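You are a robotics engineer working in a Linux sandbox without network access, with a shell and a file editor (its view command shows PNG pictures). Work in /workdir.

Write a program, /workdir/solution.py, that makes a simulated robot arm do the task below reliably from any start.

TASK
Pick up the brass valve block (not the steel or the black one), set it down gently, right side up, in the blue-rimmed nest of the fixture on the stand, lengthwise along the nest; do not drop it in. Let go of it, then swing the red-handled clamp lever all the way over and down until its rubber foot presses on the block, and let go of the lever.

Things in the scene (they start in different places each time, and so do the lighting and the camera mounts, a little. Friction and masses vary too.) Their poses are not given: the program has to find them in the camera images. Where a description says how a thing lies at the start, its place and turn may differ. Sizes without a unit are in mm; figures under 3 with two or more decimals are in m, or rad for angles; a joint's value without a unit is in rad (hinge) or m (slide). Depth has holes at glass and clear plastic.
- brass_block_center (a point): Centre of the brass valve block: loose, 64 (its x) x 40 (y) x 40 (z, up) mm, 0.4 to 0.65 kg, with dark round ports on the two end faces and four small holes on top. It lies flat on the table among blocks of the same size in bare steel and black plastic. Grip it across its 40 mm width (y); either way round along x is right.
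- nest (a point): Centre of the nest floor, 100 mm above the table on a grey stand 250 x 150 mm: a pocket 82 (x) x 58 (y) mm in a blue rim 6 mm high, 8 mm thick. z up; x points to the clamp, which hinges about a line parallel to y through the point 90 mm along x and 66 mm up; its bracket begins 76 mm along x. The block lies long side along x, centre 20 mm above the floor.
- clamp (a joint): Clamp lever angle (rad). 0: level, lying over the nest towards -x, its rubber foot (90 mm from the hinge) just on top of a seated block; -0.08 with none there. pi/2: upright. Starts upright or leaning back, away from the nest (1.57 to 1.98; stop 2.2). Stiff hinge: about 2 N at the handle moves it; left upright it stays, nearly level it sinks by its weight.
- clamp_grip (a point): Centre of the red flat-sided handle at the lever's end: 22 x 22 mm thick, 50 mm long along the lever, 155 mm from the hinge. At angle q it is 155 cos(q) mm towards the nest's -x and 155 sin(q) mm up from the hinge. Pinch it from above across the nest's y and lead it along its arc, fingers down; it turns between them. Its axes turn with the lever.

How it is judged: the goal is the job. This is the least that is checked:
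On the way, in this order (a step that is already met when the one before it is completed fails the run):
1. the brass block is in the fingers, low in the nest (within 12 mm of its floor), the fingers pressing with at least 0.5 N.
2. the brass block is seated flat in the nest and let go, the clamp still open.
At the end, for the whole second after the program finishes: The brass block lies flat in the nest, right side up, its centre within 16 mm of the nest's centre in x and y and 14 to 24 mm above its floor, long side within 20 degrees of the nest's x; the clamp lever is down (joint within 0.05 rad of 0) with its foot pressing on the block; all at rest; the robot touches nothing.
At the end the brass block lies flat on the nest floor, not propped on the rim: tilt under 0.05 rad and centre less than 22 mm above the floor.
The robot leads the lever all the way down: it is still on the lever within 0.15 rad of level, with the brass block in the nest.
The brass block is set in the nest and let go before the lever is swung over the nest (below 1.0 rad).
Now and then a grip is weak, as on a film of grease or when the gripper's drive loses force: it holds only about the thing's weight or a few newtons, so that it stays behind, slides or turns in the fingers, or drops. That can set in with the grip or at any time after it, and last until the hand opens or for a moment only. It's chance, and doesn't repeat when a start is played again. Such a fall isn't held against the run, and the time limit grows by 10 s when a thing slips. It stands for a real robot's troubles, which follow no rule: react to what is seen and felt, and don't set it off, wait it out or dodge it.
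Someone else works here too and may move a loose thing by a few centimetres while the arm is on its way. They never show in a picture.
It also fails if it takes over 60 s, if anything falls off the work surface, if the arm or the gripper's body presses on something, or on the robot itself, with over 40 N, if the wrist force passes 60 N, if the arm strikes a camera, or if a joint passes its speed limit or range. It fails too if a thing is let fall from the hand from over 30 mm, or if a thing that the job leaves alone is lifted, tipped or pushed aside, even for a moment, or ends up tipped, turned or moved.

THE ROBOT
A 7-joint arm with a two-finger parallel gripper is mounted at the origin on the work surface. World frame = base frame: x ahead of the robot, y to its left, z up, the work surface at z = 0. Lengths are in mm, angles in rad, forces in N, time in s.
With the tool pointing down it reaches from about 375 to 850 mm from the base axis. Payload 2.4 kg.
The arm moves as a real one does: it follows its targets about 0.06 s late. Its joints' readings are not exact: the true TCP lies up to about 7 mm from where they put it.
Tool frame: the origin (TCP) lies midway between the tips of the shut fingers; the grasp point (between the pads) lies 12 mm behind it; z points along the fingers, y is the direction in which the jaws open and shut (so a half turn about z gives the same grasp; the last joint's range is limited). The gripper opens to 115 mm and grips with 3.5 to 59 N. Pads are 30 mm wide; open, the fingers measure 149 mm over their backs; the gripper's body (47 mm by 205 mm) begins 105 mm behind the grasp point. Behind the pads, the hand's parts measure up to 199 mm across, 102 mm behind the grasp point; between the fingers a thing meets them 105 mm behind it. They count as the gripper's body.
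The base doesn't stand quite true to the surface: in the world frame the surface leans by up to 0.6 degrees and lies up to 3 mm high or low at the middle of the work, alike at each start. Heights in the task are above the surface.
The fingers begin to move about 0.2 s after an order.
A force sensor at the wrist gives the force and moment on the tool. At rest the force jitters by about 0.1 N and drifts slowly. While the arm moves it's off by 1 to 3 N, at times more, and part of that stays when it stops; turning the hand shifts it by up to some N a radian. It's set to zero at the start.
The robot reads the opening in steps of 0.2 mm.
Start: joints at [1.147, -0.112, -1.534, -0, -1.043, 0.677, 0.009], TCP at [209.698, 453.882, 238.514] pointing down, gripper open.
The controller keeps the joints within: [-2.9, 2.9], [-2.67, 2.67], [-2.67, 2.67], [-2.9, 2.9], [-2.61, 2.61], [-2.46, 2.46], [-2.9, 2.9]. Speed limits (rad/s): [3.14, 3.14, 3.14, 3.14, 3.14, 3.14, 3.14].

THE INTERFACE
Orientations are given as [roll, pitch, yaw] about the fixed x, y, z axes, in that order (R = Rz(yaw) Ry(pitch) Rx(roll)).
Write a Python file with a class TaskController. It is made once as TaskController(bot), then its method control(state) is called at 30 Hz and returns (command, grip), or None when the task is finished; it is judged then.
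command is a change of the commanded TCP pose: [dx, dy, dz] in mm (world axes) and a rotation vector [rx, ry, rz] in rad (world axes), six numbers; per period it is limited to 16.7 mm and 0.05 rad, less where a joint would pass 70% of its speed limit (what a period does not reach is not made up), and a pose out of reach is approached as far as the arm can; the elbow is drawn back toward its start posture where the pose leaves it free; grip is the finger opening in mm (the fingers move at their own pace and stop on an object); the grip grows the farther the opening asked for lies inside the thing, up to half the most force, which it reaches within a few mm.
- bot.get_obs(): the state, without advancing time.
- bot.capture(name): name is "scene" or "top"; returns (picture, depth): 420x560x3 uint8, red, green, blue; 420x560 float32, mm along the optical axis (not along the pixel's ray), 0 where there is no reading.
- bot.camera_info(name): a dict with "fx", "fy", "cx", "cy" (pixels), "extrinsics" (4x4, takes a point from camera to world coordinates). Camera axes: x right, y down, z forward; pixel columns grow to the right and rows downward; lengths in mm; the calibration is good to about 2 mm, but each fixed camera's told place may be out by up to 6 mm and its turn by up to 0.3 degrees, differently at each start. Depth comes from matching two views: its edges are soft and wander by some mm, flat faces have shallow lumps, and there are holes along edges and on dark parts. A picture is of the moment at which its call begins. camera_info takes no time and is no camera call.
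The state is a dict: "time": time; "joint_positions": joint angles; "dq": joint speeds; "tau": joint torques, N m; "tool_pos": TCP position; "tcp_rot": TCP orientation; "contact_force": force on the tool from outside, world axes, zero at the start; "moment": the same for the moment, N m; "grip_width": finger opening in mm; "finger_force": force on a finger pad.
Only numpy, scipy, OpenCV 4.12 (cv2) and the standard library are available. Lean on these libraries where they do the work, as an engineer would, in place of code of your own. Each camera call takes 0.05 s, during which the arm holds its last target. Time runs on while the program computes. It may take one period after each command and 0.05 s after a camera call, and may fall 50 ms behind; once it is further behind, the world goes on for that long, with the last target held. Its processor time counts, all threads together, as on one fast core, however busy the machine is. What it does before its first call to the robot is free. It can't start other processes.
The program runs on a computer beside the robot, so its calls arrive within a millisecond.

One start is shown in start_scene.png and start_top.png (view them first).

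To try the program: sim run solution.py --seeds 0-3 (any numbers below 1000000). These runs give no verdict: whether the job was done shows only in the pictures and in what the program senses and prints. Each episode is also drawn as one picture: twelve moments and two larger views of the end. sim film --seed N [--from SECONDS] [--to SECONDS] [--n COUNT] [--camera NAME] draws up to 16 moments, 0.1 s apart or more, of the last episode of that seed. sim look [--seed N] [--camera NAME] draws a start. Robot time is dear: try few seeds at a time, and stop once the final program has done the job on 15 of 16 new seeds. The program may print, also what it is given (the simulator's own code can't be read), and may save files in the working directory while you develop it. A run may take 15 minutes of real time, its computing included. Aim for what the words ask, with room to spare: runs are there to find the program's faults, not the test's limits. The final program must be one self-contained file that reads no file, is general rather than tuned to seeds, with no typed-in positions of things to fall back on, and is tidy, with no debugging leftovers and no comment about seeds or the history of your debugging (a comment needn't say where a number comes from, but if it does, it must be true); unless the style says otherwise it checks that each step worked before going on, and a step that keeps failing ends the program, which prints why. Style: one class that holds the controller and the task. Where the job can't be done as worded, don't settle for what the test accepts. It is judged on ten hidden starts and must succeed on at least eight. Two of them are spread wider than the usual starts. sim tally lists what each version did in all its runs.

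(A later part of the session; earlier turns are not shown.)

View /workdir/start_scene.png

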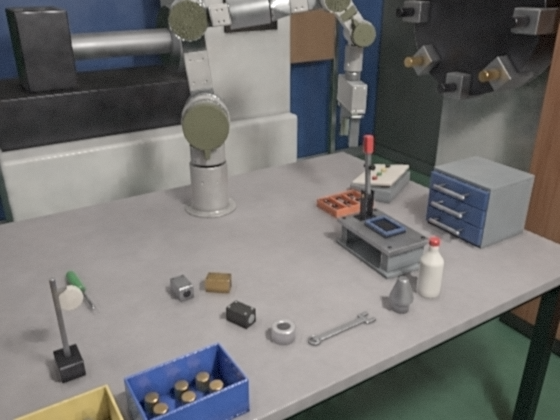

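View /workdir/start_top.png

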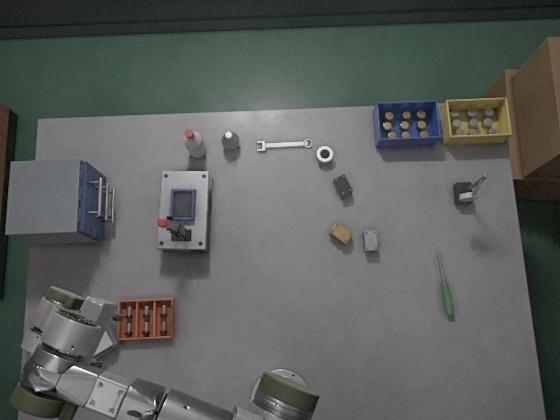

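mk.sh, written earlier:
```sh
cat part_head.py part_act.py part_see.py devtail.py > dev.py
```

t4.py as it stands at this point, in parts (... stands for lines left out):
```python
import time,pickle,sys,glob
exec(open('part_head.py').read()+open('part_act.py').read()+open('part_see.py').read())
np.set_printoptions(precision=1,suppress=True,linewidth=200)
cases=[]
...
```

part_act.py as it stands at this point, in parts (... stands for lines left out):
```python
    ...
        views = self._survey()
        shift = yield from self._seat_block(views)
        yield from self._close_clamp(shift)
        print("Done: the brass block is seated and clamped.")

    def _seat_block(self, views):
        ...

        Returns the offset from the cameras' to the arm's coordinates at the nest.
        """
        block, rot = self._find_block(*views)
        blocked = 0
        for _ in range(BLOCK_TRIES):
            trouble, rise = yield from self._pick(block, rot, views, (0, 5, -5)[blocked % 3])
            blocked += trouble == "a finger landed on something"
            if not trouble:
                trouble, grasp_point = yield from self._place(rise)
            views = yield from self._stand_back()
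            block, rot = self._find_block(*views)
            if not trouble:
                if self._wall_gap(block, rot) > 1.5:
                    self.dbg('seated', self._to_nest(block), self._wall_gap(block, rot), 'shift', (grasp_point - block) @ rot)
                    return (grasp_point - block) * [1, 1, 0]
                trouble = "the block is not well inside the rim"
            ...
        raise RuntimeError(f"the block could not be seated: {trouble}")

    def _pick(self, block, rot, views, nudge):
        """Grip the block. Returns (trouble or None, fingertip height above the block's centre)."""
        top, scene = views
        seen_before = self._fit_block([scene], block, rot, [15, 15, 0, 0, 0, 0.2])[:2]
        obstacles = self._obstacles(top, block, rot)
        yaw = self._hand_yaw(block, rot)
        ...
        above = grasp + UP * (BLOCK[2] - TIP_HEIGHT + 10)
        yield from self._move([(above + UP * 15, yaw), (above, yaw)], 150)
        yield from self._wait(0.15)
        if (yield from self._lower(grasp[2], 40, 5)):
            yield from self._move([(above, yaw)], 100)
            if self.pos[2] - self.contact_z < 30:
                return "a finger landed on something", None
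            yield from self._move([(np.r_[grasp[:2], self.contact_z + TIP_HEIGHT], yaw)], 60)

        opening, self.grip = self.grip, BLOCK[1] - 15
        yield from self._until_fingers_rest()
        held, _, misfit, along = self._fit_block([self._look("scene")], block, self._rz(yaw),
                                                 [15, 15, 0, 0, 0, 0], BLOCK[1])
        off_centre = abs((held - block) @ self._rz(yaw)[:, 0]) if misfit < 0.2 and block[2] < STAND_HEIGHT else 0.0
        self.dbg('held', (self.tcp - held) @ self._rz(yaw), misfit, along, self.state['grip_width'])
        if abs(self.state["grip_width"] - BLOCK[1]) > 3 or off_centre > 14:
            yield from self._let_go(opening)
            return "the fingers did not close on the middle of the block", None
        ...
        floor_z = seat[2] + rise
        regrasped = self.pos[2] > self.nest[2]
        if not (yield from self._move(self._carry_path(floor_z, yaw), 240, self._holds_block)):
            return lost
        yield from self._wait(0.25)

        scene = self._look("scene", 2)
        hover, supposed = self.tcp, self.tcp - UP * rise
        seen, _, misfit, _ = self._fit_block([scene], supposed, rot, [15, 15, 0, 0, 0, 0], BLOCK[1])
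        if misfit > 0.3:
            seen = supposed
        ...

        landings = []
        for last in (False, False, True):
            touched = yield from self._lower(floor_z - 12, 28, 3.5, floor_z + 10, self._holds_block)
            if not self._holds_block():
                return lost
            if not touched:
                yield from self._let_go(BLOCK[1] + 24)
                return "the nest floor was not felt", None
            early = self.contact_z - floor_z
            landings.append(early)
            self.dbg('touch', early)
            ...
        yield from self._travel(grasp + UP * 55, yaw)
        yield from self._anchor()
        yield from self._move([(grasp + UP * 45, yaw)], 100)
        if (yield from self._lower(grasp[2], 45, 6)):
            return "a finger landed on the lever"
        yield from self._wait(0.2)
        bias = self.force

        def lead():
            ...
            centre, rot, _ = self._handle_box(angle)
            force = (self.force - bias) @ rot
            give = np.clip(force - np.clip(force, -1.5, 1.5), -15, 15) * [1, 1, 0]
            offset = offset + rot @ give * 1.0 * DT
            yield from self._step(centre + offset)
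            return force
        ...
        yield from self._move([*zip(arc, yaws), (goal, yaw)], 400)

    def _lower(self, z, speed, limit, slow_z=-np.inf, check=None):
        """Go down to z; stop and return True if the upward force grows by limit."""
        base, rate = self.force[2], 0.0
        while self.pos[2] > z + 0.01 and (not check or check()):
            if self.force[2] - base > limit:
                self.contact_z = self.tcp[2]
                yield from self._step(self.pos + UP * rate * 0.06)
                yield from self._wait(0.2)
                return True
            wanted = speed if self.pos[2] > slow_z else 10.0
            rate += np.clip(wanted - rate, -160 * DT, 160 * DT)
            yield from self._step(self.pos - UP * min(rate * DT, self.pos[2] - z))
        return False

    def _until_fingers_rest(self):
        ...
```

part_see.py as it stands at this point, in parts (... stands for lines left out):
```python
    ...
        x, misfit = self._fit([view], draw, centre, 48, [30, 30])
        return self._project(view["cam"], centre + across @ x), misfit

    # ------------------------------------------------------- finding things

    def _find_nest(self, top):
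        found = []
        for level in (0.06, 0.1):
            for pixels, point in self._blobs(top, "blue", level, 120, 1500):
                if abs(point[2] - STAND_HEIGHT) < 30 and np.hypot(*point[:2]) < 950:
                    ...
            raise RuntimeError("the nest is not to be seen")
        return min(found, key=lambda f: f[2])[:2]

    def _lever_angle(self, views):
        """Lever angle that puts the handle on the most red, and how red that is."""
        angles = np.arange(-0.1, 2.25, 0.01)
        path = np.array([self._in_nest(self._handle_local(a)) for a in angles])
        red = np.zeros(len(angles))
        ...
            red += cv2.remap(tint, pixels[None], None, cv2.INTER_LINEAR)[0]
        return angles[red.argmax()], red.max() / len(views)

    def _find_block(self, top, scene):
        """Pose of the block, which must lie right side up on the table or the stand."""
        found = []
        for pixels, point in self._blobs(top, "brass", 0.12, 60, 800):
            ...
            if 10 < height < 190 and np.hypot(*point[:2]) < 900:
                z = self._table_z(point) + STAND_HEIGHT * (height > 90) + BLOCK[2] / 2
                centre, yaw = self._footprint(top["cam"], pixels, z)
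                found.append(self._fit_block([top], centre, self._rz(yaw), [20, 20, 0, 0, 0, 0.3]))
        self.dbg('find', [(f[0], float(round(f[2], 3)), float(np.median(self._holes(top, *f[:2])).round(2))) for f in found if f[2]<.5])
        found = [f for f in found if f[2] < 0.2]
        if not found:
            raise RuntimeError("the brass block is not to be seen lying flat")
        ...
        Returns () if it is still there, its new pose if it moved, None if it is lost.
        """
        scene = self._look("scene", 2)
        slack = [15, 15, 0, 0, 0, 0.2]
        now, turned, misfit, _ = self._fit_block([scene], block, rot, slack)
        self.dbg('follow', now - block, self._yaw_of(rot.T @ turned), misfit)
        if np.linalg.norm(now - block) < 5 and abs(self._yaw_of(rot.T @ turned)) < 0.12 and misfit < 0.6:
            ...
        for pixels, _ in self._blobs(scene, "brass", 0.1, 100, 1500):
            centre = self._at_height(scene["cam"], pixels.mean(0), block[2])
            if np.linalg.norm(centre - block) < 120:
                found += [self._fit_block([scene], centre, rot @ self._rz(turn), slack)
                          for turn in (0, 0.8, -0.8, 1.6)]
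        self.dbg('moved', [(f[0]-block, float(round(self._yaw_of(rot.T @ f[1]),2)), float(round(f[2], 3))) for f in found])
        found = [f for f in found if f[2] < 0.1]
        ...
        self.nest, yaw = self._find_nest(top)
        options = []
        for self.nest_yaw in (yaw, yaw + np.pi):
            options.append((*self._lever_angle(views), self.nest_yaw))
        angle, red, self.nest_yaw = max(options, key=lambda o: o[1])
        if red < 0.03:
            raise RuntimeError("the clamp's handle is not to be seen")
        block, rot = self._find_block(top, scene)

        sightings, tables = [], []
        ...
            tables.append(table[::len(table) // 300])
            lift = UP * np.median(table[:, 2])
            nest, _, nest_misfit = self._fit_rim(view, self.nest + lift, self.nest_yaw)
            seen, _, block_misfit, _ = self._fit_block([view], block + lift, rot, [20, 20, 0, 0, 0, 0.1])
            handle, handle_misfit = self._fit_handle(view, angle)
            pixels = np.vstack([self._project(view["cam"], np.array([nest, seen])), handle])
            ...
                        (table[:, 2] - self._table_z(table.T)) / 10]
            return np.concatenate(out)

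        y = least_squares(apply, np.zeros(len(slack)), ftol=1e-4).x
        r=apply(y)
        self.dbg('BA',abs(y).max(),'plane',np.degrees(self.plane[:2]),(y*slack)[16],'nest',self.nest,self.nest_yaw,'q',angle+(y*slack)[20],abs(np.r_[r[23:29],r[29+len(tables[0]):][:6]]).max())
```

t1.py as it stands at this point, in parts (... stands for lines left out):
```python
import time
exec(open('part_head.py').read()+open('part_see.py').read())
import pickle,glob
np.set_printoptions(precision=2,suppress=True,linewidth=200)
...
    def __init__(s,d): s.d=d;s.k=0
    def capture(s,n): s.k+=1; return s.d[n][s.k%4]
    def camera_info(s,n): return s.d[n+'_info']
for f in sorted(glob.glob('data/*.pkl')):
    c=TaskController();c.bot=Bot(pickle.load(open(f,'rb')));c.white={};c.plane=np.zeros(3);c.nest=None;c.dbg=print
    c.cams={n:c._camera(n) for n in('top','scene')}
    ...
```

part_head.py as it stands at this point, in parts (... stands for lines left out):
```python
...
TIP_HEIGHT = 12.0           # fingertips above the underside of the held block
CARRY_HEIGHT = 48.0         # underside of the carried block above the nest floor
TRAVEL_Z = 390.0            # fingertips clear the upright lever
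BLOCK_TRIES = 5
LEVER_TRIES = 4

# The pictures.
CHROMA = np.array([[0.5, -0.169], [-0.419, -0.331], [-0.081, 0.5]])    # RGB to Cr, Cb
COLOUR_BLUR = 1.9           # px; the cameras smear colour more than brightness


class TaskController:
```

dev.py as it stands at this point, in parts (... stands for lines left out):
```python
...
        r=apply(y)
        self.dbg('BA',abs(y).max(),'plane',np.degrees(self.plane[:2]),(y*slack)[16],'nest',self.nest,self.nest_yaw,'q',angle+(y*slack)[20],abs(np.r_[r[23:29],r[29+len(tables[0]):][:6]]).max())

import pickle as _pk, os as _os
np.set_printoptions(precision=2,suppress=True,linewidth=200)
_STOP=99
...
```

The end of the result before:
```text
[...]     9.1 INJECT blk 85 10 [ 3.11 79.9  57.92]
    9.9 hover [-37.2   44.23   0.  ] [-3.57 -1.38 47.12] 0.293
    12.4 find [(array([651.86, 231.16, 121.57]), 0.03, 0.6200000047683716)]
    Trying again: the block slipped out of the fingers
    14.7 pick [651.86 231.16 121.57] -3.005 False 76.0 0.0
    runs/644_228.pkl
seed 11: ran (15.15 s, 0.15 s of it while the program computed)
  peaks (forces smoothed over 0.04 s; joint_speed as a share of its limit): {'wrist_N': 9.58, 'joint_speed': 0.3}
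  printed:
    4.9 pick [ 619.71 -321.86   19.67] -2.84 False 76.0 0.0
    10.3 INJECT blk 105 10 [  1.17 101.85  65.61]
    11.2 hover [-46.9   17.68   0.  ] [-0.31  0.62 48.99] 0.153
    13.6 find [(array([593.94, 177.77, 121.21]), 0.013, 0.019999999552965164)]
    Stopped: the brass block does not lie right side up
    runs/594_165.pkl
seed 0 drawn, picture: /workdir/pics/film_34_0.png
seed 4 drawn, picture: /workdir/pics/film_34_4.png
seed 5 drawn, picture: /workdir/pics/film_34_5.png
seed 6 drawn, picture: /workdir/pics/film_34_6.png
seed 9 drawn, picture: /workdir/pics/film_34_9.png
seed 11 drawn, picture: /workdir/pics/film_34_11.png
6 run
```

```bash
cd /workdir; python3 - <<'E'
s=open('part_act.py').read()
def rep(a,b):
    global s
    assert a in s,a
    s=s.replace(a,b)
rep('''        if (yield from self._lower(grasp[2], 40, 5)):
            yield from self._move([(above, yaw)], 100)
            if self.pos[2] - self.contact_z < 30:
                return "a finger landed on something", None
            yield from self._move([(np.r_[grasp[:2], self.contact_z + TIP_HEIGHT], yaw)], 60)
''','''        if (yield from self._lower(grasp[2], 40, 5)) is not None:
            return BLOCKED, None
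''')
rep('trouble == "a finger landed on something"','trouble == BLOCKED')
rep('''            return lost
        yield from self._wait(0.25)
''','''            return lost
        yield from self._anchor()
''')
rep("touched = yield from","contact = yield from");rep("if not touched:","if contact is None:");rep("self.contact_z - floor_z","contact - floor_z")
rep("if (yield from self._lower(grasp[2], 45, 6)):","if (yield from self._lower(grasp[2], 45, 6)) is not None:")
rep('''stop and return True if the upward force grows by limit."""''','''if the upward force grows by limit, stop and return that height."""''')
rep("self.contact_z = self.tcp[2]","contact = self.tcp[2]")
rep('''                yield from self._wait(0.2)
                return True''','''                yield from self._wait(0.2)
                return contact''')
rep('''self.pos[2] - z))
        return False''','''self.pos[2] - z))
        return None''')
rep('''        block, rot = self._find_block(*views)
        blocked''','''        block, rot = self._find_block(views[0])
        blocked''');rep("self._find_block(*views)","self._find_block(views[0])")
rep('''                if self._wall_gap(block, rot) > 1.5:
''','''                gap = self._wall_gap(block, rot)
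                if gap > 1.5:
                    print(f"The block is seated, {gap:.1f} mm clear of the rim.")
''')
rep('''        print("Done: the brass block is seated and clamped.")''','''        print(f"Done: the clamp is down on the block, at {self.lever:.2f} rad.")''')
rep("self._lever_angle(views)","self._lever_angle(views, -0.1)")
rep('''            if red < 0.03:
''','''            if red < MIN_RED:
''')
rep('''        held, _, misfit, along = self._fit_block([self._look("scene")], block, self._rz(yaw),
                                                 [15, 15, 0, 0, 0, 0], BLOCK[1])
        off_centre = abs((held - block) @ self._rz(yaw)[:, 0]) if misfit < 0.2 and block[2] < STAND_HEIGHT else 0.0
''','''        off_centre = 0.0
        if block[2] < STAND_HEIGHT:     # in the nest the rim hides too much for this look
            held, _, misfit = self._fit_block(self._look("scene"), block, self._rz(yaw), held=True)
            if misfit < 0.2:
                off_centre = abs((held - block) @ self._rz(yaw)[:, 0])
''')
rep("self._fit_block([scene], block, rot, [15, 15, 0, 0, 0, 0.2])[:2]","self._fit_block(scene, block, rot)[:2]")
rep("seen, _, misfit, _ = self._fit_block([scene], supposed, rot, [15, 15, 0, 0, 0, 0], BLOCK[1])","seen, _, misfit = self._fit_block(scene, supposed, rot, held=True)")
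rep("        self.dbg('held', (self.tcp - held) @ self._rz(yaw), misfit, along, self.state['grip_width'])\n","        self.dbg('held', off_centre, self.state['grip_width'])\n")
rep("rot @ give * 1.0 * DT","rot @ give * GIVE * DT")
rep('''        """Grip the block. Returns (trouble or None, fingertip height above the block's centre)."""''','''        """Grip the block, nudged sideways if a finger was blocked before.

        Returns (trouble or None, height of the fingertips above the block's centre).
        """''')
open('part_act.py','w').write(s)

s=open('part_head.py').read()
rep("BLOCK_TRIES","GIVE = 1.0                  # mm/s that the hand yields per N across the lever's arc\nBLOCK_TRIES")
rep("LEVER_TRIES = 4\n",'LEVER_TRIES = 4\nBLOCKED = "a finger landed on something"\n')
rep("than brightness\n","than brightness\nMIN_RED = 0.03              # least redness that passes for the handle\n")
open('part_head.py','w').write(s)

s=open('part_see.py').read()
a=s.index("    def _fit(");b=s.index("    # ------------------------------------------------------- finding")
s=s[:a]+'''    def _fit(self, view, draw, centre, radius, slack, foreign=None, backdrop=False):
        """Fit a drawing to the colours within radius of centre, bar foreign(r, g, b).

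        draw(grid, x) returns the covers of its parts, of their faces, and of what it
        leaves clear, for a pose change x of about the size of slack. With backdrop,
        the first picture shows through where it is clear. The colours are solved for
        linearly, those of faces held near their part's. Returns x and the share of the
        colour variation that is left unexplained.
        """
        cam, slack = view["cam"], np.array(slack, float)
        half = radius * cam["f"][0] / ((centre - cam["t"]) @ cam["R"][:, 2])
        corners = self._project(cam, centre) + [[-half], [half + 1]]
        (u0, v0), (u1, v1) = np.clip(corners, 0, view["depth"].shape[::-1]).astype(int)
        if min(u1 - u0, v1 - v0) < half:
            return 0 * slack, 1.0
        window = np.s_[v0:v1, u0:u1]
        rgb = view["rgb"][window]
        used = np.ones(rgb.shape[:2], bool)
        if foreign:
            used = cv2.dilate(foreign(*cv2.split(rgb)).astype(np.uint8), np.ones((5, 5))) == 0
        if used.mean() < 0.3:
            return 0 * slack, 1.0
        grid = np.mgrid[window][::-1].reshape(2, -1).astype(float)
        chroma = rgb[used] @ CHROMA
        behind = self.first[view["name"]][window][used] @ CHROMA if backdrop else 0.0

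        def misfit(x):
            parts, faces, clear = draw(grid, x)
            covers = np.stack([clear, *parts, *faces], -1).reshape(*used.shape, -1)
            covers = cv2.GaussianBlur(covers, (11, 11), COLOUR_BLUR)[used]
            rest = chroma - covers[:, :1] * behind
            rest, covers = rest - rest.mean(0), covers[:, 1:] - covers[:, 1:].mean(0)
            ridge = np.sqrt([0.01] * len(parts) + [8.0] * len(faces))
            colours = np.linalg.solve(covers.T @ covers + np.diag(ridge ** 2), covers.T @ rest)
            return np.r_[rest - covers @ colours, ridge[:, None] * colours].ravel()

        best = least_squares(lambda y: np.r_[misfit(y * slack) / 5, y], 0 * slack, ftol=2e-3, max_nfev=15)
        x = best.x * slack
        return x, (misfit(x) ** 2).sum() / (chroma.var(0).sum() * len(chroma))

    def _fit_rim(self, view, floor, yaw):
        """Place, yaw and misfit of the empty nest, its floor at the height given."""
        def draw(grid, x):
            rim, hole = self._draw_rim(view["cam"], grid, floor + [*x[:2], 0], self._rz(yaw + x[2]))
            return [rim, hole], [], 1 - rim - hole

        x, misfit = self._fit(view, draw, floor, 75, [30, 30, 0.3], lambda r, g, b: r - b > 12)
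        return floor + [*x[:2], 0], yaw + x[2], misfit

    def _fit_block(self, view, centre, rot, held=False):
        """Centre, rotation and misfit of the block, level at the height given.

        The third value fitted is its yaw or, if it is held, the fingers' place along it.
        """
        cam = view["cam"]

        def pose(x):
            return centre + [*x[:2], 0], rot if held else rot @ self._rz(x[2])

        def draw(grid, x):
            middle, turned = pose(x)
            faces = self._draw_box(cam, grid, middle, turned, BLOCK)
            if not held:
                return [faces.sum(0)], faces, 1 - faces.sum(0)
            out = np.sign((cam["t"] - middle) @ rot[:, 1]) * (BLOCK[1] + FINGER[1]) / 2
            up = TIP_HEIGHT + (FINGER[2] - BLOCK[2]) / 2
            near, far = (self._draw_box(cam, grid, middle + rot @ [x[2], y, up], rot, FINGER).sum(0)
                         for y in (out, -out))
            faces *= 1 - near
            block = faces.sum(0)
            fingers = near + far * (1 - near - block)
            return [block, fingers], faces, 1 - block - fingers

        slack = [18, 18, 6 if held else 0.25]
        if centre[2] > STAND_HEIGHT:
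            x, misfit = self._fit(view, draw, centre, 58, slack, backdrop=True)
        else:
            x, misfit = self._fit(view, draw, centre, 58, slack, lambda r, g, b: np.maximum(g, b) - r > 15)
        return *pose(x), misfit

    def _fit_handle(self, view, angle):
        """Pixel at which the handle's centre is seen, near its place at this angle."""
        centre, rot, size = self._handle_box(angle)
        across = view["cam"]["R"][:, :2]

        def draw(grid, x):
            faces = self._draw_box(view["cam"], grid, centre + across @ x, rot, size)
            return [faces.sum(0)], faces, 1 - faces.sum(0)

        x, misfit = self._fit(view, draw, centre, 48, [30, 30])
        return self._project(view["cam"], centre + across @ x), misfit

'''+s[b:]
rep("def _lever_angle(self, views):","def _lever_angle(self, views, lowest):");rep("np.arange(-0.1, 2.25","np.arange(lowest, 2.25");rep("self._lever_angle(views)","self._lever_angle(views, 1.3)")
rep("red < 0.03","red < MIN_RED")
rep("def _find_block(self, top, scene):","def _find_block(self, top):");rep("self._find_block(top, scene)","self._find_block(top)")
rep("self._fit_block([top], centre, self._rz(yaw), [20, 20, 0, 0, 0, 0.3])","self._fit_block(top, centre, self._rz(yaw))")
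rep("if f[2] < 0.2]","if f[2] < 0.3]")
rep("        slack = [15, 15, 0, 0, 0, 0.2]\n        now, turned, misfit, _ = self._fit_block([scene], block, rot, slack)","        now, turned, misfit = self._fit_block(scene, block, rot)")
rep('''self._fit_block([scene], centre, rot @ self._rz(turn), slack)
                          for turn''','''self._fit_block(scene, centre, rot @ self._rz(turn)) for turn''')
rep("seen, _, block_misfit, _ = self._fit_block([view], block + lift, rot, [20, 20, 0, 0, 0, 0.1])","seen, _, block_misfit = self._fit_block(view, block + lift, rot)")
rep('''        y = least_squares(apply, np.zeros(len(slack)), ftol=1e-4).x
        r=apply(y)
''','''        apply(least_squares(apply, 0 * slack, ftol=1e-4).x)
''')
import re
s=re.sub(r"        self.dbg\('BA'.*\n","        self.dbg('BA',self.nest,self.nest_yaw,self.lever)\n",s)
rep('''        """Pose of the block, which must''','''        """Pose of the block, which must''')
rep('''    def _find_nest(self, top):
''','''    def _find_nest(self, top):
        """Centre of the nest's floor and the yaw of its long side, either way round."""
''')
open('part_see.py','w').write(s)
E
cat >> mk.sh <<'E'
cat part_head.py part_act.py part_see.py | grep -v 'self.dbg(' > solution.py
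E
sh mk.sh; cat > t1.py <<'E'
exec(open('dev.py').read().split('import pickle as')[0])
import pickle,glob
np.set_printoptions(precision=2,suppress=True,linewidth=200)
class Bot:
    def __init__(s,d): s.d=d;s.k=0
    def capture(s,n): s.k+=1; return s.d[n][s.k%4]
    def camera_info(s,n): return s.d[n+'_info']
    def get_obs(s): return s.d['st']
for f in sorted(glob.glob('data/*.pkl')):
    c=TaskController(Bot(pickle.load(open(f,'rb'))));c.dbg=print
    top,sc=c._survey();b,R=c._find_block(top);o=c._obstacles(top,b,R)
    print('room',c._finger_room(o,b,c._yaw_of(R)),'nearest',np.sort(np.linalg.norm((o-b)[:,:2],axis=1))[[0,5]] if len(o)>5 else None,len(o))
E
python3 t1.py | grep -v ^find; cat solution.py; awk 'length>110' solution.py
```

```text
BA [618.42 265.14 103.8 ] 2.801284900041332 1.9747122197480775
room (np.float64(76.0), np.float64(0.0)) nearest [150.94 156.08] 15
BA [518.28 208.77 100.33] 3.458281103380217 1.6845310437944743
room (np.float64(76.0), np.float64(0.0)) nearest [117.78 120.29] 404
BA [516.19 251.06 103.94] 2.8562097498273675 1.7563671401323682
room (np.float64(76.0), np.float64(0.0)) nearest [145.28 146.73] 97
BA [532.1   87.9  100.69] 3.1917025272949395 1.7624285321227133
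room (np.float64(76.0), np.float64(0.0)) nearest [101.48 105.09] 246
BA [539.21 110.71 102.24] 2.850011338539854 1.7785059604342064
room (np.float64(76.0), np.float64(0.0)) nearest [112.55 114.91] 368
BA [601.32 242.71 101.87] 3.0555511092113066 1.6215810736024263
room (np.float64(76.0), np.float64(0.0)) nearest None 0
BA [607.38 136.15 101.29] 2.984377188870561 1.6575878696237467
room (np.float64(76.0), np.float64(0.0)) nearest [81.9  84.94] 264
BA [599.22 127.61 102.71] 2.951546622129369 1.9385970114651547
room (np.float64(76.0), np.float64(0.0)) nearest [45.45 77.65] 258
"""Put the brass valve block into the fixture's nest and close the clamp on it.

Poses come from fitting shapes of known size to the colours that the two cameras
see; contacts are felt with the wrist sensor. The task is a generator that yields
one command per control period. Units: mm, rad, N, s.
"""
import cv2
import numpy as np
from scipy.optimize import least_squares
from scipy.spatial.transform import Rotation

DT = 1 / 30
UP = np.array([0.0, 0.0, 1.0])

# The things. Fixture measures are in the nest's frame.
BLOCK = np.array([64.0, 40.0, 40.0])
POCKET = np.array([82.0, 58.0, 6.0])
RIM = np.array([98.0, 74.0, 6.0])
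STAND_HEIGHT = 100.0
HINGE = np.array([90.0, 0.0, 66.0])
HANDLE = np.array([50.0, 22.0, 22.0])
LEVER = 155.0               # hinge to the centre of the handle

# The hand.
FINGER = np.array([30.0, 17.0, 100.0])
HAND_BODY = np.array([47.0, 205.0])
PAD = 12.0                  # grasp point behind the fingertips

# How the job is done.
TIP_HEIGHT = 12.0           # fingertips above the underside of the held block
CARRY_HEIGHT = 48.0         # underside of the carried block above the nest floor
TRAVEL_Z = 390.0            # fingertips clear the upright lever
GIVE = 1.0                  # mm/s that the hand yields per N across the lever's arc
BLOCK_TRIES = 5
LEVER_TRIES = 4
BLOCKED = "a finger landed on something"

# The pictures.
CHROMA = np.array([[0.5, -0.169], [-0.419, -0.331], [-0.081, 0.5]])    # RGB to Cr, Cb
COLOUR_BLUR = 1.9           # px; the cameras smear colour more than brightness
MIN_RED = 0.03              # least redness that passes for the handle


class TaskController:
    def __init__(self, bot):
        self.bot = bot
        self.cams = {name: self._camera(name) for name in ("top", "scene")}
        self.white = {}             # per camera: white balance
        self.first = {}             # per camera: first picture, with the nest empty
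        self.plane = np.zeros(3)    # work surface: z = a x + b y + c
        self.nest = self.nest_yaw = self.lever = None
        self.state = bot.get_obs()
        self.pos = self.tcp         # commanded fingertip position, yaw and opening
        self.yaw = self.state["tcp_rot"][2]
        self.grip = 80.0
        self.lean = np.zeros(3)     # turn still needed to point the hand straight down
        self.task = self._task()

    def control(self, state):
        self.state = state
        try:
            return next(self.task, None)
        except RuntimeError as why:
            print("Stopped:", why)
            return None

    # ----------------------------------------------------------------- task

    def _task(self):
        views = self._survey()
        shift = yield from self._seat_block(views)
        yield from self._close_clamp(shift)
        print(f"Done: the clamp is down on the block, at {self.lever:.2f} rad.")

    def _seat_block(self, views):
        """Pick and place until the block is seen to lie in the nest.

        Returns the offset from the cameras' to the arm's coordinates at the nest.
        """
        block, rot = self._find_block(views[0])
        blocked = 0
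        for _ in range(BLOCK_TRIES):
            trouble, rise = yield from self._pick(block, rot, views, (0, 5, -5)[blocked % 3])
            blocked += trouble == BLOCKED
            if not trouble:
                trouble, grasp_point = yield from self._place(rise)
            views = yield from self._stand_back()
            block, rot = self._find_block(views[0])
            if not trouble:
                gap = self._wall_gap(block, rot)
                if gap > 1.5:
                    print(f"The block is seated, {gap:.1f} mm clear of the rim.")
                    return (grasp_point - block) * [1, 1, 0]
                trouble = "the block is not well inside the rim"
            print("Trying again:", trouble)
        raise RuntimeError(f"the block could not be seated: {trouble}")

    def _pick(self, block, rot, views, nudge):
        """Grip the block, nudged sideways if a finger was blocked before.

        Returns (trouble or None, height of the fingertips above the block's centre).
        """
        top, scene = views
        seen_before = self._fit_block(scene, block, rot)[:2]
        obstacles = self._obstacles(top, block, rot)
        yaw = self._hand_yaw(block, rot)
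        self.grip = 76.0
        yield from self._travel(block + UP * 70, yaw)
        yield from self._anchor()

        moved = self._follow_block(*seen_before)
        if moved is None:
            return "the block is no longer where it was", None
        if moved:
            block, rot = moved
            yaw = self._hand_yaw(block, rot)
        if not self._clear_of_lever(block, yaw):
            raise RuntimeError("the block lies too near the clamp for the hand to reach it")
        self.grip, aside = self._finger_room(obstacles, block, yaw)
        if moved and self.grip < 70:
            return "the block was moved close to something", None
        grasp = block + self._rz(yaw) @ [0, aside + nudge, TIP_HEIGHT - BLOCK[2] / 2]
        above = grasp + UP * (BLOCK[2] - TIP_HEIGHT + 10)
        yield from self._move([(above + UP * 15, yaw), (above, yaw)], 150)
        yield from self._wait(0.15)
        if (yield from self._lower(grasp[2], 40, 5)) is not None:
            return BLOCKED, None

        opening, self.grip = self.grip, BLOCK[1] - 15
        yield from self._until_fingers_rest()
        off_centre = 0.0
        if block[2] < STAND_HEIGHT:     # in the nest the rim hides too much for this look
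            held, _, misfit = self._fit_block(self._look("scene"), block, self._rz(yaw), held=True)
            if misfit < 0.2:
                off_centre = abs((held - block) @ self._rz(yaw)[:, 0])
        if abs(self.state["grip_width"] - BLOCK[1]) > 3 or off_centre > 14:
            yield from self._let_go(opening)
            return "the fingers did not close on the middle of the block", None
        return None, self.tcp[2] - block[2]

    def _place(self, rise):
        """Set the held block down in the nest. Returns (trouble or None, where it was let go)."""
        lost = "the block slipped out of the fingers", None
        yaw = self._nearest(self.nest_yaw, self._easy_yaw(self.nest))
        rot = self._rz(yaw)
        seat = self.nest + UP * BLOCK[2] / 2
        floor_z = seat[2] + rise
        regrasped = self.pos[2] > self.nest[2]
        if not (yield from self._move(self._carry_path(floor_z, yaw), 240, self._holds_block)):
            return lost
        yield from self._anchor()

        scene = self._look("scene", 2)
        hover, supposed = self.tcp, self.tcp - UP * rise
        seen, _, misfit = self._fit_block(scene, supposed, rot, held=True)
        if misfit > 0.3:
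            seen = supposed
        pixel = self._project(scene["cam"], seen)
        error = supposed + self._grip_error(seen - supposed, rot, regrasped) - seat
        yield from self._move([(self.pos - error * [1, 1, 0], yaw)], 80, self._holds_block)

        landings = []
        for last in (False, False, True):
            contact = yield from self._lower(floor_z - 12, 28, 3.5, floor_z + 10, self._holds_block)
            if not self._holds_block():
                return lost
            if contact is None:
                yield from self._let_go(BLOCK[1] + 24)
                return "the nest floor was not felt", None
            early = contact - floor_z
            landings.append(early)
            if early < 3 or last:
                break
            # An early touch: the block slid down in the fingers, or is on the rim, or both.
            # The sighting puts it at one place for each case; aim to have both in the pocket.
            slides = [min(landings)] if np.ptp(landings) > RIM[2] / 2 else [early, early - RIM[2]]
            places = [self._at_height(scene["cam"], pixel, supposed[2] - slide) + self.tcp - hover
                      for slide in slides]
            error = (np.mean(places, 0) - seat) * [1, 1, 0]
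            if not 2.5 < np.linalg.norm(error) < 35:
                break
            clear = self.pos + UP * 10
            yield from self._move([(clear, yaw), (clear - error, yaw)], 60, self._holds_block)
        if early >= 3:
            yield from self._press_flat(floor_z)
        if not self._holds_block():
            return lost
        grasp_point = self.tcp
        yield from self._let_go(BLOCK[1] + 24)
        return None, grasp_point

    def _grip_error(self, seen, rot, regrasped):
        """Likeliest offset of the held block from the hand, given the offset seen.

        The scene camera is sure across its line of sight. Along it, a block that slid
        down in the fingers looks nearer, so a large offset that way is not believed.
        A block taken up at the nest is already well known along its length.
        """
        along = (self.nest - self.cams["scene"]["t"]) * [1, 1, 0]
        along /= np.linalg.norm(along)
        sights = np.array([np.cross(UP, along) / 1.2, along / 2.8 * (-10 < seen @ along < 14)])
        priors = rot.T / np.array([[1.2 if regrasped else 5.0], [5.0], [1.0]])
        return np.linalg.lstsq(np.r_[sights, priors], np.r_[sights @ seen, 0, 0, 0], rcond=None)[0]

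    def _carry_path(self, floor_z, yaw):
        """Way to above the nest; the hand turns beside the stand, away from the lever."""
        x, y, _ = self._to_nest(self.pos)
        height = floor_z - self.nest[2] + CARRY_HEIGHT
        path = [((x, y, height), self.yaw)]
        if self.pos[2] < self.nest[2]:
            side = np.copysign(160, y)
            if abs(y) < abs(side):
                path.append(((x, side, height), self.yaw))
            path.append(((0, side, height), yaw))
        path.append(((0, 0, height), yaw))
        return [(self._in_nest(point), turn) for point, turn in path]

    def _press_flat(self, floor_z):
        """Ease the grip and press, so that a block that slid or turned in it settles flat."""
        self.grip = self.state["grip_width"]
        yield from self._wait(0.4)
        yield from self._lower(floor_z, 15, 14)

    def _close_clamp(self, shift):
        """Lead the lever down until it is seen to rest on the block."""
        for _ in range(LEVER_TRIES):
            trouble = yield from self._swing_lever(shift)
            yield from self._let_go(60.0)
            views = yield from self._stand_back()
            self.lever, red = self._lever_angle(views, -0.1)
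            if red < MIN_RED:
                raise RuntimeError("the clamp's handle is not to be seen")
            if not trouble:
                if abs(self.lever) < 0.05:
                    return
                trouble = "the lever is not level"
            print("Trying again:", trouble)
        raise RuntimeError(f"the clamp could not be closed: {trouble}")

    def _swing_lever(self, shift):
        """Pinch the handle and lead it down onto the block. Returns trouble or None."""
        angle = self.lever
        offset = shift - UP * PAD
        yaw = self._nearest(self.nest_yaw, self._easy_yaw(self.nest))
        grasp = self._handle_box(angle)[0] + offset
        self.grip = 60.0
        yield from self._travel(grasp + UP * 55, yaw)
        yield from self._anchor()
        yield from self._move([(grasp + UP * 45, yaw)], 100)
        if (yield from self._lower(grasp[2], 45, 6)) is not None:
            return "a finger landed on the lever"
        yield from self._wait(0.2)
        bias = self.force

        def lead():
            """One period on the arc, giving way to forces across it."""
            nonlocal offset
            centre, rot, _ = self._handle_box(angle)
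            force = (self.force - bias) @ rot
            give = np.clip(force - np.clip(force, -1.5, 1.5), -15, 15) * [1, 1, 0]
            offset = offset + rot @ give * GIVE * DT
            yield from self._step(centre + offset)
            return force

        def pinched():
            return abs(self.state["grip_width"] - HANDLE[1]) < 4

        self.grip = HANDLE[1] - 10
        for _ in range(round(1.0 / DT)):
            yield from lead()
        if not pinched():
            return "the fingers did not close on the handle"

        # A lever that got away and sank by itself is lifted, to be led down properly.
        while angle < 0.35 and pinched():
            angle += 0.4 * DT
            yield from lead()

        rate, drag = 0.0, 0.0
        while pinched():
            rate = min(rate + 1.5 * DT, 0.7, 0.1 + 2 * max(angle - 0.13, 0))
            angle -= rate * DT
            force = yield from lead()
            if np.linalg.norm(force) > 30:
                return "the lever is jammed"
            if angle > 0.2:
                drag += 0.2 * (force[2] - drag)
            elif force[2] > max(drag, 0) + 4 or angle < -0.2:
                return None
        return "the handle slipped out of the fingers"

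    def _stand_back(self):
        """Take the empty hand out of the cameras' way and look with both."""
        azimuth = np.arctan2(self.nest[1], self.nest[0]) + 0.42
        radius = np.clip(np.hypot(*self.pos[:2]), 450, 560)
        spot = np.array([radius * np.cos(azimuth), radius * np.sin(azimuth), TRAVEL_Z])
        yield from self._travel(spot, self._nearest(self.nest_yaw, self._easy_yaw(self.nest)))
        yield from self._wait(0.1)
        return self._look("top", 3), self._look("scene", 2)

    # ------------------------------------------------------- grasp planning

    @staticmethod
    def _easy_yaw(point):
        """Hand yaw that leaves the last joint in the middle of its range."""
        return np.arctan2(point[1], point[0]) - np.pi

    def _hand_yaw(self, block, rot):
        between = (self._easy_yaw(block) + self._easy_yaw(self.nest)) / 2
        return self._nearest(self._yaw_of(rot), between)

    def _obstacles(self, top, block, rot):
        """Points near the block, other than itself, that reach up to the fingertips."""
< truncated lines 330-539 >
...   design = np.c_[points[:, :2], np.ones(len(points))]
            miss = points[:, 2] - design @ np.linalg.lstsq(design, points[:, 2], rcond=None)[0]
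            keep = np.abs(miss) < 2.5 * miss.std()
        return pixels, points

    @staticmethod
    def _tint(view, colour):
        """How strongly each pixel shows the colour, relative to its brightness."""
        r, g, b = cv2.split(view["rgb"])
        if colour == "brass":
            tint = g - b - 0.8 * np.maximum(r - g - 0.7 * (g - b), 0) - 2 * np.maximum(g - r, 0)
        elif colour == "blue":
            tint = b - np.maximum(r, g)
        else:
            tint = r - g - 2 * np.maximum(g - b, 0)
        return tint / ((r + g + b) / 3 + 30)

    def _blobs(self, view, colour, level, min_area, max_area):
        """Patches of a colour as (pixels, rough position from depth)."""
        mask = (self._tint(view, colour) > level).astype(np.uint8)
        count, labels, stats, _ = cv2.connectedComponentsWithStats(mask)
        for i in range(1, count):
            if min_area <= stats[i, cv2.CC_STAT_AREA] <= max_area:
                rows, cols = np.nonzero(labels == i)
                depth = view["depth"][rows, cols]
                if depth.any():
                    pixels = np.c_[cols, rows].astype(float)
                    ray = self._ray(view["cam"], pixels.mean(0))
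                    yield pixels, view["cam"]["t"] + ray * np.median(depth[depth > 0])

    def _footprint(self, cam, pixels, z):
        """Centre and long-side yaw of the rectangle round a patch at height z."""
        rays = self._ray(cam, pixels)
        xy = cam["t"][:2] + rays[:, :2] * (z - cam["t"][2]) / rays[:, 2:]
        centre, (length, width), degrees = cv2.minAreaRect(xy.astype(np.float32))
        return np.array([*centre, z]), np.radians(degrees + 90 * (width > length))

    # -------------------------------------------------------- shape fitting

    def _cover(self, cam, grid, centre, a, b):
        """Share of each pixel covered by the rectangle centre +-a +-b."""
        quad = self._project(cam, centre + np.array([a + b, b - a, -a - b, a - b]))
        edges = np.roll(quad, -1, 0) - quad
        normals = edges[:, ::-1] * [1, -1] / np.linalg.norm(edges, axis=1)[:, None]
        normals *= np.sign(normals[0] @ (quad[0] - quad[2]))
        inside = np.clip(0.5 + (normals * quad).sum(1)[:, None] - normals @ grid, 0, 1)
        return np.maximum(inside[0] + inside[2] - 1, 0) * np.maximum(inside[1] + inside[3] - 1, 0)

    def _draw_box(self, cam, grid, centre, rot, size):
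        """Cover of the three faces of a box that can face the camera."""
        half = (rot * size / 2).T
        side = np.sign(half @ (cam["t"] - centre))
        return np.array([self._cover(cam, grid, centre + side[i] * half[i], half[i - 1], half[i - 2])
                         for i in range(3)])

    def _draw_rim(self, cam, grid, floor, rot):
        a, b, height = (rot * POCKET / [2, 2, 1]).T
        hole = self._cover(cam, grid, floor, a, b) * self._cover(cam, grid, floor + height, a, b)
        outer = self._draw_box(cam, grid, floor + height / 2, rot, RIM).sum(0)
        return outer * (1 - hole), hole

    def _fit(self, view, draw, centre, radius, slack, foreign=None, backdrop=False):
        """Fit a drawing to the colours within radius of centre, bar foreign(r, g, b).

        draw(grid, x) returns the covers of its parts, of their faces, and of what it
        leaves clear, for a pose change x of about the size of slack. With backdrop,
        the first picture shows through where it is clear. The colours are solved for
        linearly, those of faces held near their part's. Returns x and the share of the
        colour variation that is left unexplained.
        """
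        cam, slack = view["cam"], np.array(slack, float)
        half = radius * cam["f"][0] / ((centre - cam["t"]) @ cam["R"][:, 2])
        corners = self._project(cam, centre) + [[-half], [half + 1]]
        (u0, v0), (u1, v1) = np.clip(corners, 0, view["depth"].shape[::-1]).astype(int)
        if min(u1 - u0, v1 - v0) < half:
            return 0 * slack, 1.0
        window = np.s_[v0:v1, u0:u1]
        rgb = view["rgb"][window]
        used = np.ones(rgb.shape[:2], bool)
        if foreign:
            used = cv2.dilate(foreign(*cv2.split(rgb)).astype(np.uint8), np.ones((5, 5))) == 0
        if used.mean() < 0.3:
            return 0 * slack, 1.0
        grid = np.mgrid[window][::-1].reshape(2, -1).astype(float)
        chroma = rgb[used] @ CHROMA
        behind = self.first[view["name"]][window][used] @ CHROMA if backdrop else 0.0

        def misfit(x):
            parts, faces, clear = draw(grid, x)
            covers = np.stack([clear, *parts, *faces], -1).reshape(*used.shape, -1)
            covers = cv2.GaussianBlur(covers, (11, 11), COLOUR_BLUR)[used]
            rest = chroma - covers[:, :1] * behind
            rest, covers = rest - rest.mean(0), covers[:, 1:] - covers[:, 1:].mean(0)
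            ridge = np.sqrt([0.01] * len(parts) + [8.0] * len(faces))
            colours = np.linalg.solve(covers.T @ covers + np.diag(ridge ** 2), covers.T @ rest)
            return np.r_[rest - covers @ colours, ridge[:, None] * colours].ravel()

        best = least_squares(lambda y: np.r_[misfit(y * slack) / 5, y], 0 * slack, ftol=2e-3, max_nfev=15)
        x = best.x * slack
        return x, (misfit(x) ** 2).sum() / (chroma.var(0).sum() * len(chroma))

    def _fit_rim(self, view, floor, yaw):
        """Place, yaw and misfit of the empty nest, its floor at the height given."""
        def draw(grid, x):
            rim, hole = self._draw_rim(view["cam"], grid, floor + [*x[:2], 0], self._rz(yaw + x[2]))
            return [rim, hole], [], 1 - rim - hole

        x, misfit = self._fit(view, draw, floor, 75, [30, 30, 0.3], lambda r, g, b: r - b > 12)
        return floor + [*x[:2], 0], yaw + x[2], misfit

    def _fit_block(self, view, centre, rot, held=False):
        """Centre, rotation and misfit of the block, level at the height given.

        The third value fitted is its yaw or, if it is held, the fingers' place along it.
        """
        cam = view["cam"]

        def pose(x):
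            return centre + [*x[:2], 0], rot if held else rot @ self._rz(x[2])

        def draw(grid, x):
            middle, turned = pose(x)
            faces = self._draw_box(cam, grid, middle, turned, BLOCK)
            if not held:
                return [faces.sum(0)], faces, 1 - faces.sum(0)
            out = np.sign((cam["t"] - middle) @ rot[:, 1]) * (BLOCK[1] + FINGER[1]) / 2
            up = TIP_HEIGHT + (FINGER[2] - BLOCK[2]) / 2
            near, far = (self._draw_box(cam, grid, middle + rot @ [x[2], y, up], rot, FINGER).sum(0)
                         for y in (out, -out))
            faces *= 1 - near
            block = faces.sum(0)
            fingers = near + far * (1 - near - block)
            return [block, fingers], faces, 1 - block - fingers

        slack = [18, 18, 6 if held else 0.25]
        if centre[2] > STAND_HEIGHT:
            x, misfit = self._fit(view, draw, centre, 58, slack, backdrop=True)
        else:
            x, misfit = self._fit(view, draw, centre, 58, slack, lambda r, g, b: np.maximum(g, b) - r > 15)
        return *pose(x), misfit

    def _fit_handle(self, view, angle):
        """Pixel at which the handle's centre is seen, near its place at this angle."""
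        centre, rot, size = self._handle_box(angle)
        across = view["cam"]["R"][:, :2]

        def draw(grid, x):
            faces = self._draw_box(view["cam"], grid, centre + across @ x, rot, size)
            return [faces.sum(0)], faces, 1 - faces.sum(0)

        x, misfit = self._fit(view, draw, centre, 48, [30, 30])
        return self._project(view["cam"], centre + across @ x), misfit

    # ------------------------------------------------------- finding things

    def _find_nest(self, top):
        """Centre of the nest's floor and the yaw of its long side, either way round."""
        found = []
        for level in (0.06, 0.1):
            for pixels, point in self._blobs(top, "blue", level, 120, 1500):
                if abs(point[2] - STAND_HEIGHT) < 30 and np.hypot(*point[:2]) < 950:
                    floor, yaw = self._footprint(top["cam"], pixels, self._table_z(point) + STAND_HEIGHT)
                    found.append(self._fit_rim(top, floor, yaw))
        found = [f for f in found if f[2] < 0.5]
        if not found:
            raise RuntimeError("the nest is not to be seen")
        return min(found, key=lambda f: f[2])[:2]

    def _lever_angle(self, views, lowest):
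        """Lever angle that puts the handle on the most red, and how red that is."""
        angles = np.arange(lowest, 2.25, 0.01)
        path = np.array([self._in_nest(self._handle_local(a)) for a in angles])
        red = np.zeros(len(angles))
        for view in views:
            tint = cv2.GaussianBlur(np.maximum(self._tint(view, "red") - 0.15, 0), (0, 0), 4)
            pixels = self._project(view["cam"], path).astype(np.float32)
            red += cv2.remap(tint, pixels[None], None, cv2.INTER_LINEAR)[0]
        return angles[red.argmax()], red.max() / len(views)

    def _find_block(self, top):
        """Pose of the block, which must lie right side up on the table or the stand."""
        found = []
        for pixels, point in self._blobs(top, "brass", 0.12, 60, 800):
            height = point[2] - self._table_z(point)
            if 10 < height < 190 and np.hypot(*point[:2]) < 900:
                z = self._table_z(point) + STAND_HEIGHT * (height > 90) + BLOCK[2] / 2
                centre, yaw = self._footprint(top["cam"], pixels, z)
                found.append(self._fit_block(top, centre, self._rz(yaw)))
        found = [f for f in found if f[2] < 0.3]
        if not found:
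            raise RuntimeError("the brass block is not to be seen lying flat")
        block, rot = min(found, key=lambda f: f[2])[:2]
        if np.median(self._holes(top, block, rot)) < 0.12:
            raise RuntimeError("the brass block does not lie right side up")
        return block, rot

    def _holes(self, top, block, rot):
        """How dark the darkest spot is in each corner of the block's upper face."""
        grey = top["rgb"].mean(2)
        spots = cv2.morphologyEx(grey, cv2.MORPH_BLACKHAT, np.ones((3, 3))) / (grey + 10)
        corner = np.mgrid[20:28, 9:16, 20:21].reshape(3, -1).T
        points = block + (corner * np.array([[1, 1, 1], [1, -1, 1], [-1, 1, 1], [-1, -1, 1]])[:, None]) @ rot.T
        cols, rows = np.rint(self._project(top["cam"], points)).astype(int).T
        return spots[rows, cols].max(0)

    def _follow_block(self, block, rot):
        """Look with the scene camera for the block it last saw at this pose.

        Returns () if it is still there, its new pose if it moved, None if it is lost.
        """
        scene = self._look("scene", 2)
        now, turned, misfit = self._fit_block(scene, block, rot)
        if np.linalg.norm(now - block) < 5 and abs(self._yaw_of(rot.T @ turned)) < 0.12 and misfit < 0.6:
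            return ()
        found = []
        for pixels, _ in self._blobs(scene, "brass", 0.1, 100, 1500):
            centre = self._at_height(scene["cam"], pixels.mean(0), block[2])
            if np.linalg.norm(centre - block) < 120:
                found += [self._fit_block(scene, centre, rot @ self._rz(turn)) for turn in (0, 0.8, -0.8, 1.6)]
        found = [f for f in found if f[2] < 0.1]
        return min(found, key=lambda f: f[2])[:2] if found else None

    def _survey(self):
        """Find the fixture and the block, and bring the two cameras to agree on them."""
        views = top, scene = self._look("top", 3), self._look("scene", 3)
        self.nest, yaw = self._find_nest(top)
        options = []
        for self.nest_yaw in (yaw, yaw + np.pi):
            options.append((*self._lever_angle(views, 1.3), self.nest_yaw))
        angle, red, self.nest_yaw = max(options, key=lambda o: o[1])
        if red < MIN_RED:
            raise RuntimeError("the clamp's handle is not to be seen")
        block, rot = self._find_block(top)

        sightings, tables = [], []
        for view in views:
            table = self._table_points(view)[1]
            tables.append(table[::len(table) // 300])
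            lift = UP * np.median(table[:, 2])
            nest, _, nest_misfit = self._fit_rim(view, self.nest + lift, self.nest_yaw)
            seen, _, block_misfit = self._fit_block(view, block + lift, rot)
            handle, handle_misfit = self._fit_handle(view, angle)
            pixels = np.vstack([self._project(view["cam"], np.array([nest, seen])), handle])
            weights = (np.array([nest_misfit, block_misfit, handle_misfit]) < [0.4, 0.15, 0.4]) * [2.5, 2.5, 1.5]
            sightings.append((pixels, weights[:, None]))
        self._register(views, sightings, tables, block, angle)
        return top, scene

    def _register(self, views, sightings, tables, block, angle):
        """Bundle adjustment of the camera poses, the table plane and the fixture."""
        told = [dict(view["cam"]) for view in views]
        nest, nest_yaw, middle = self.nest, self.nest_yaw, (self.nest + block)[:2] / 2
        slack = np.r_[([0.003] * 3 + [3.5] * 3 + [0.003]) * 2,    # turn, shift, depth scale
                      0.006, 0.006, 2.5,                          # table lean and height
                      50, 50, 0.015, 0.3, 50, 50]                 # nest, lever, block

        def apply(y):
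            x = y * slack
            self.plane = np.r_[x[14:16], x[16] - x[14:16] @ middle]
            self.nest = self._on_table(nest[:2] + x[17:19], STAND_HEIGHT)
            self.nest_yaw = nest_yaw + x[19]
            self.lever = angle + x[20]
            marks = np.array([self.nest, self._on_table(block[:2] + x[21:23], BLOCK[2] / 2),
                              self._handle_box(self.lever)[0]])
            out = [y]
            for i, view in enumerate(views):
                turn, shift, scale = np.split(x[7 * i:7 * i + 7], [3, 6])
                turn, cam = Rotation.from_rotvec(turn).as_matrix(), view["cam"]
                cam["R"], cam["t"] = turn @ told[i]["R"], told[i]["t"] + shift
                pixels, weights = sightings[i]
                table = cam["t"] + (1 + scale) * (tables[i] - told[i]["t"]) @ turn.T
                out += [((self._project(cam, marks) - pixels) * weights).ravel(),
                        (table[:, 2] - self._table_z(table.T)) / 10]
            return np.concatenate(out)

        apply(least_squares(apply, 0 * slack, ftol=1e-4).x)
        points = block + (corner * np.array([[1, 1, 1], [1, -1, 1], [-1, 1, 1], [-1, -1, 1]])[:, None]) @ rot.T
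                found += [self._fit_block(scene, centre, rot @ self._rz(turn)) for turn in (0, 0.8, -0.8, 1.6)]
            weights = (np.array([nest_misfit, block_misfit, handle_misfit]) < [0.4, 0.15, 0.4]) * [2.5, 2.5, 1.5]
```

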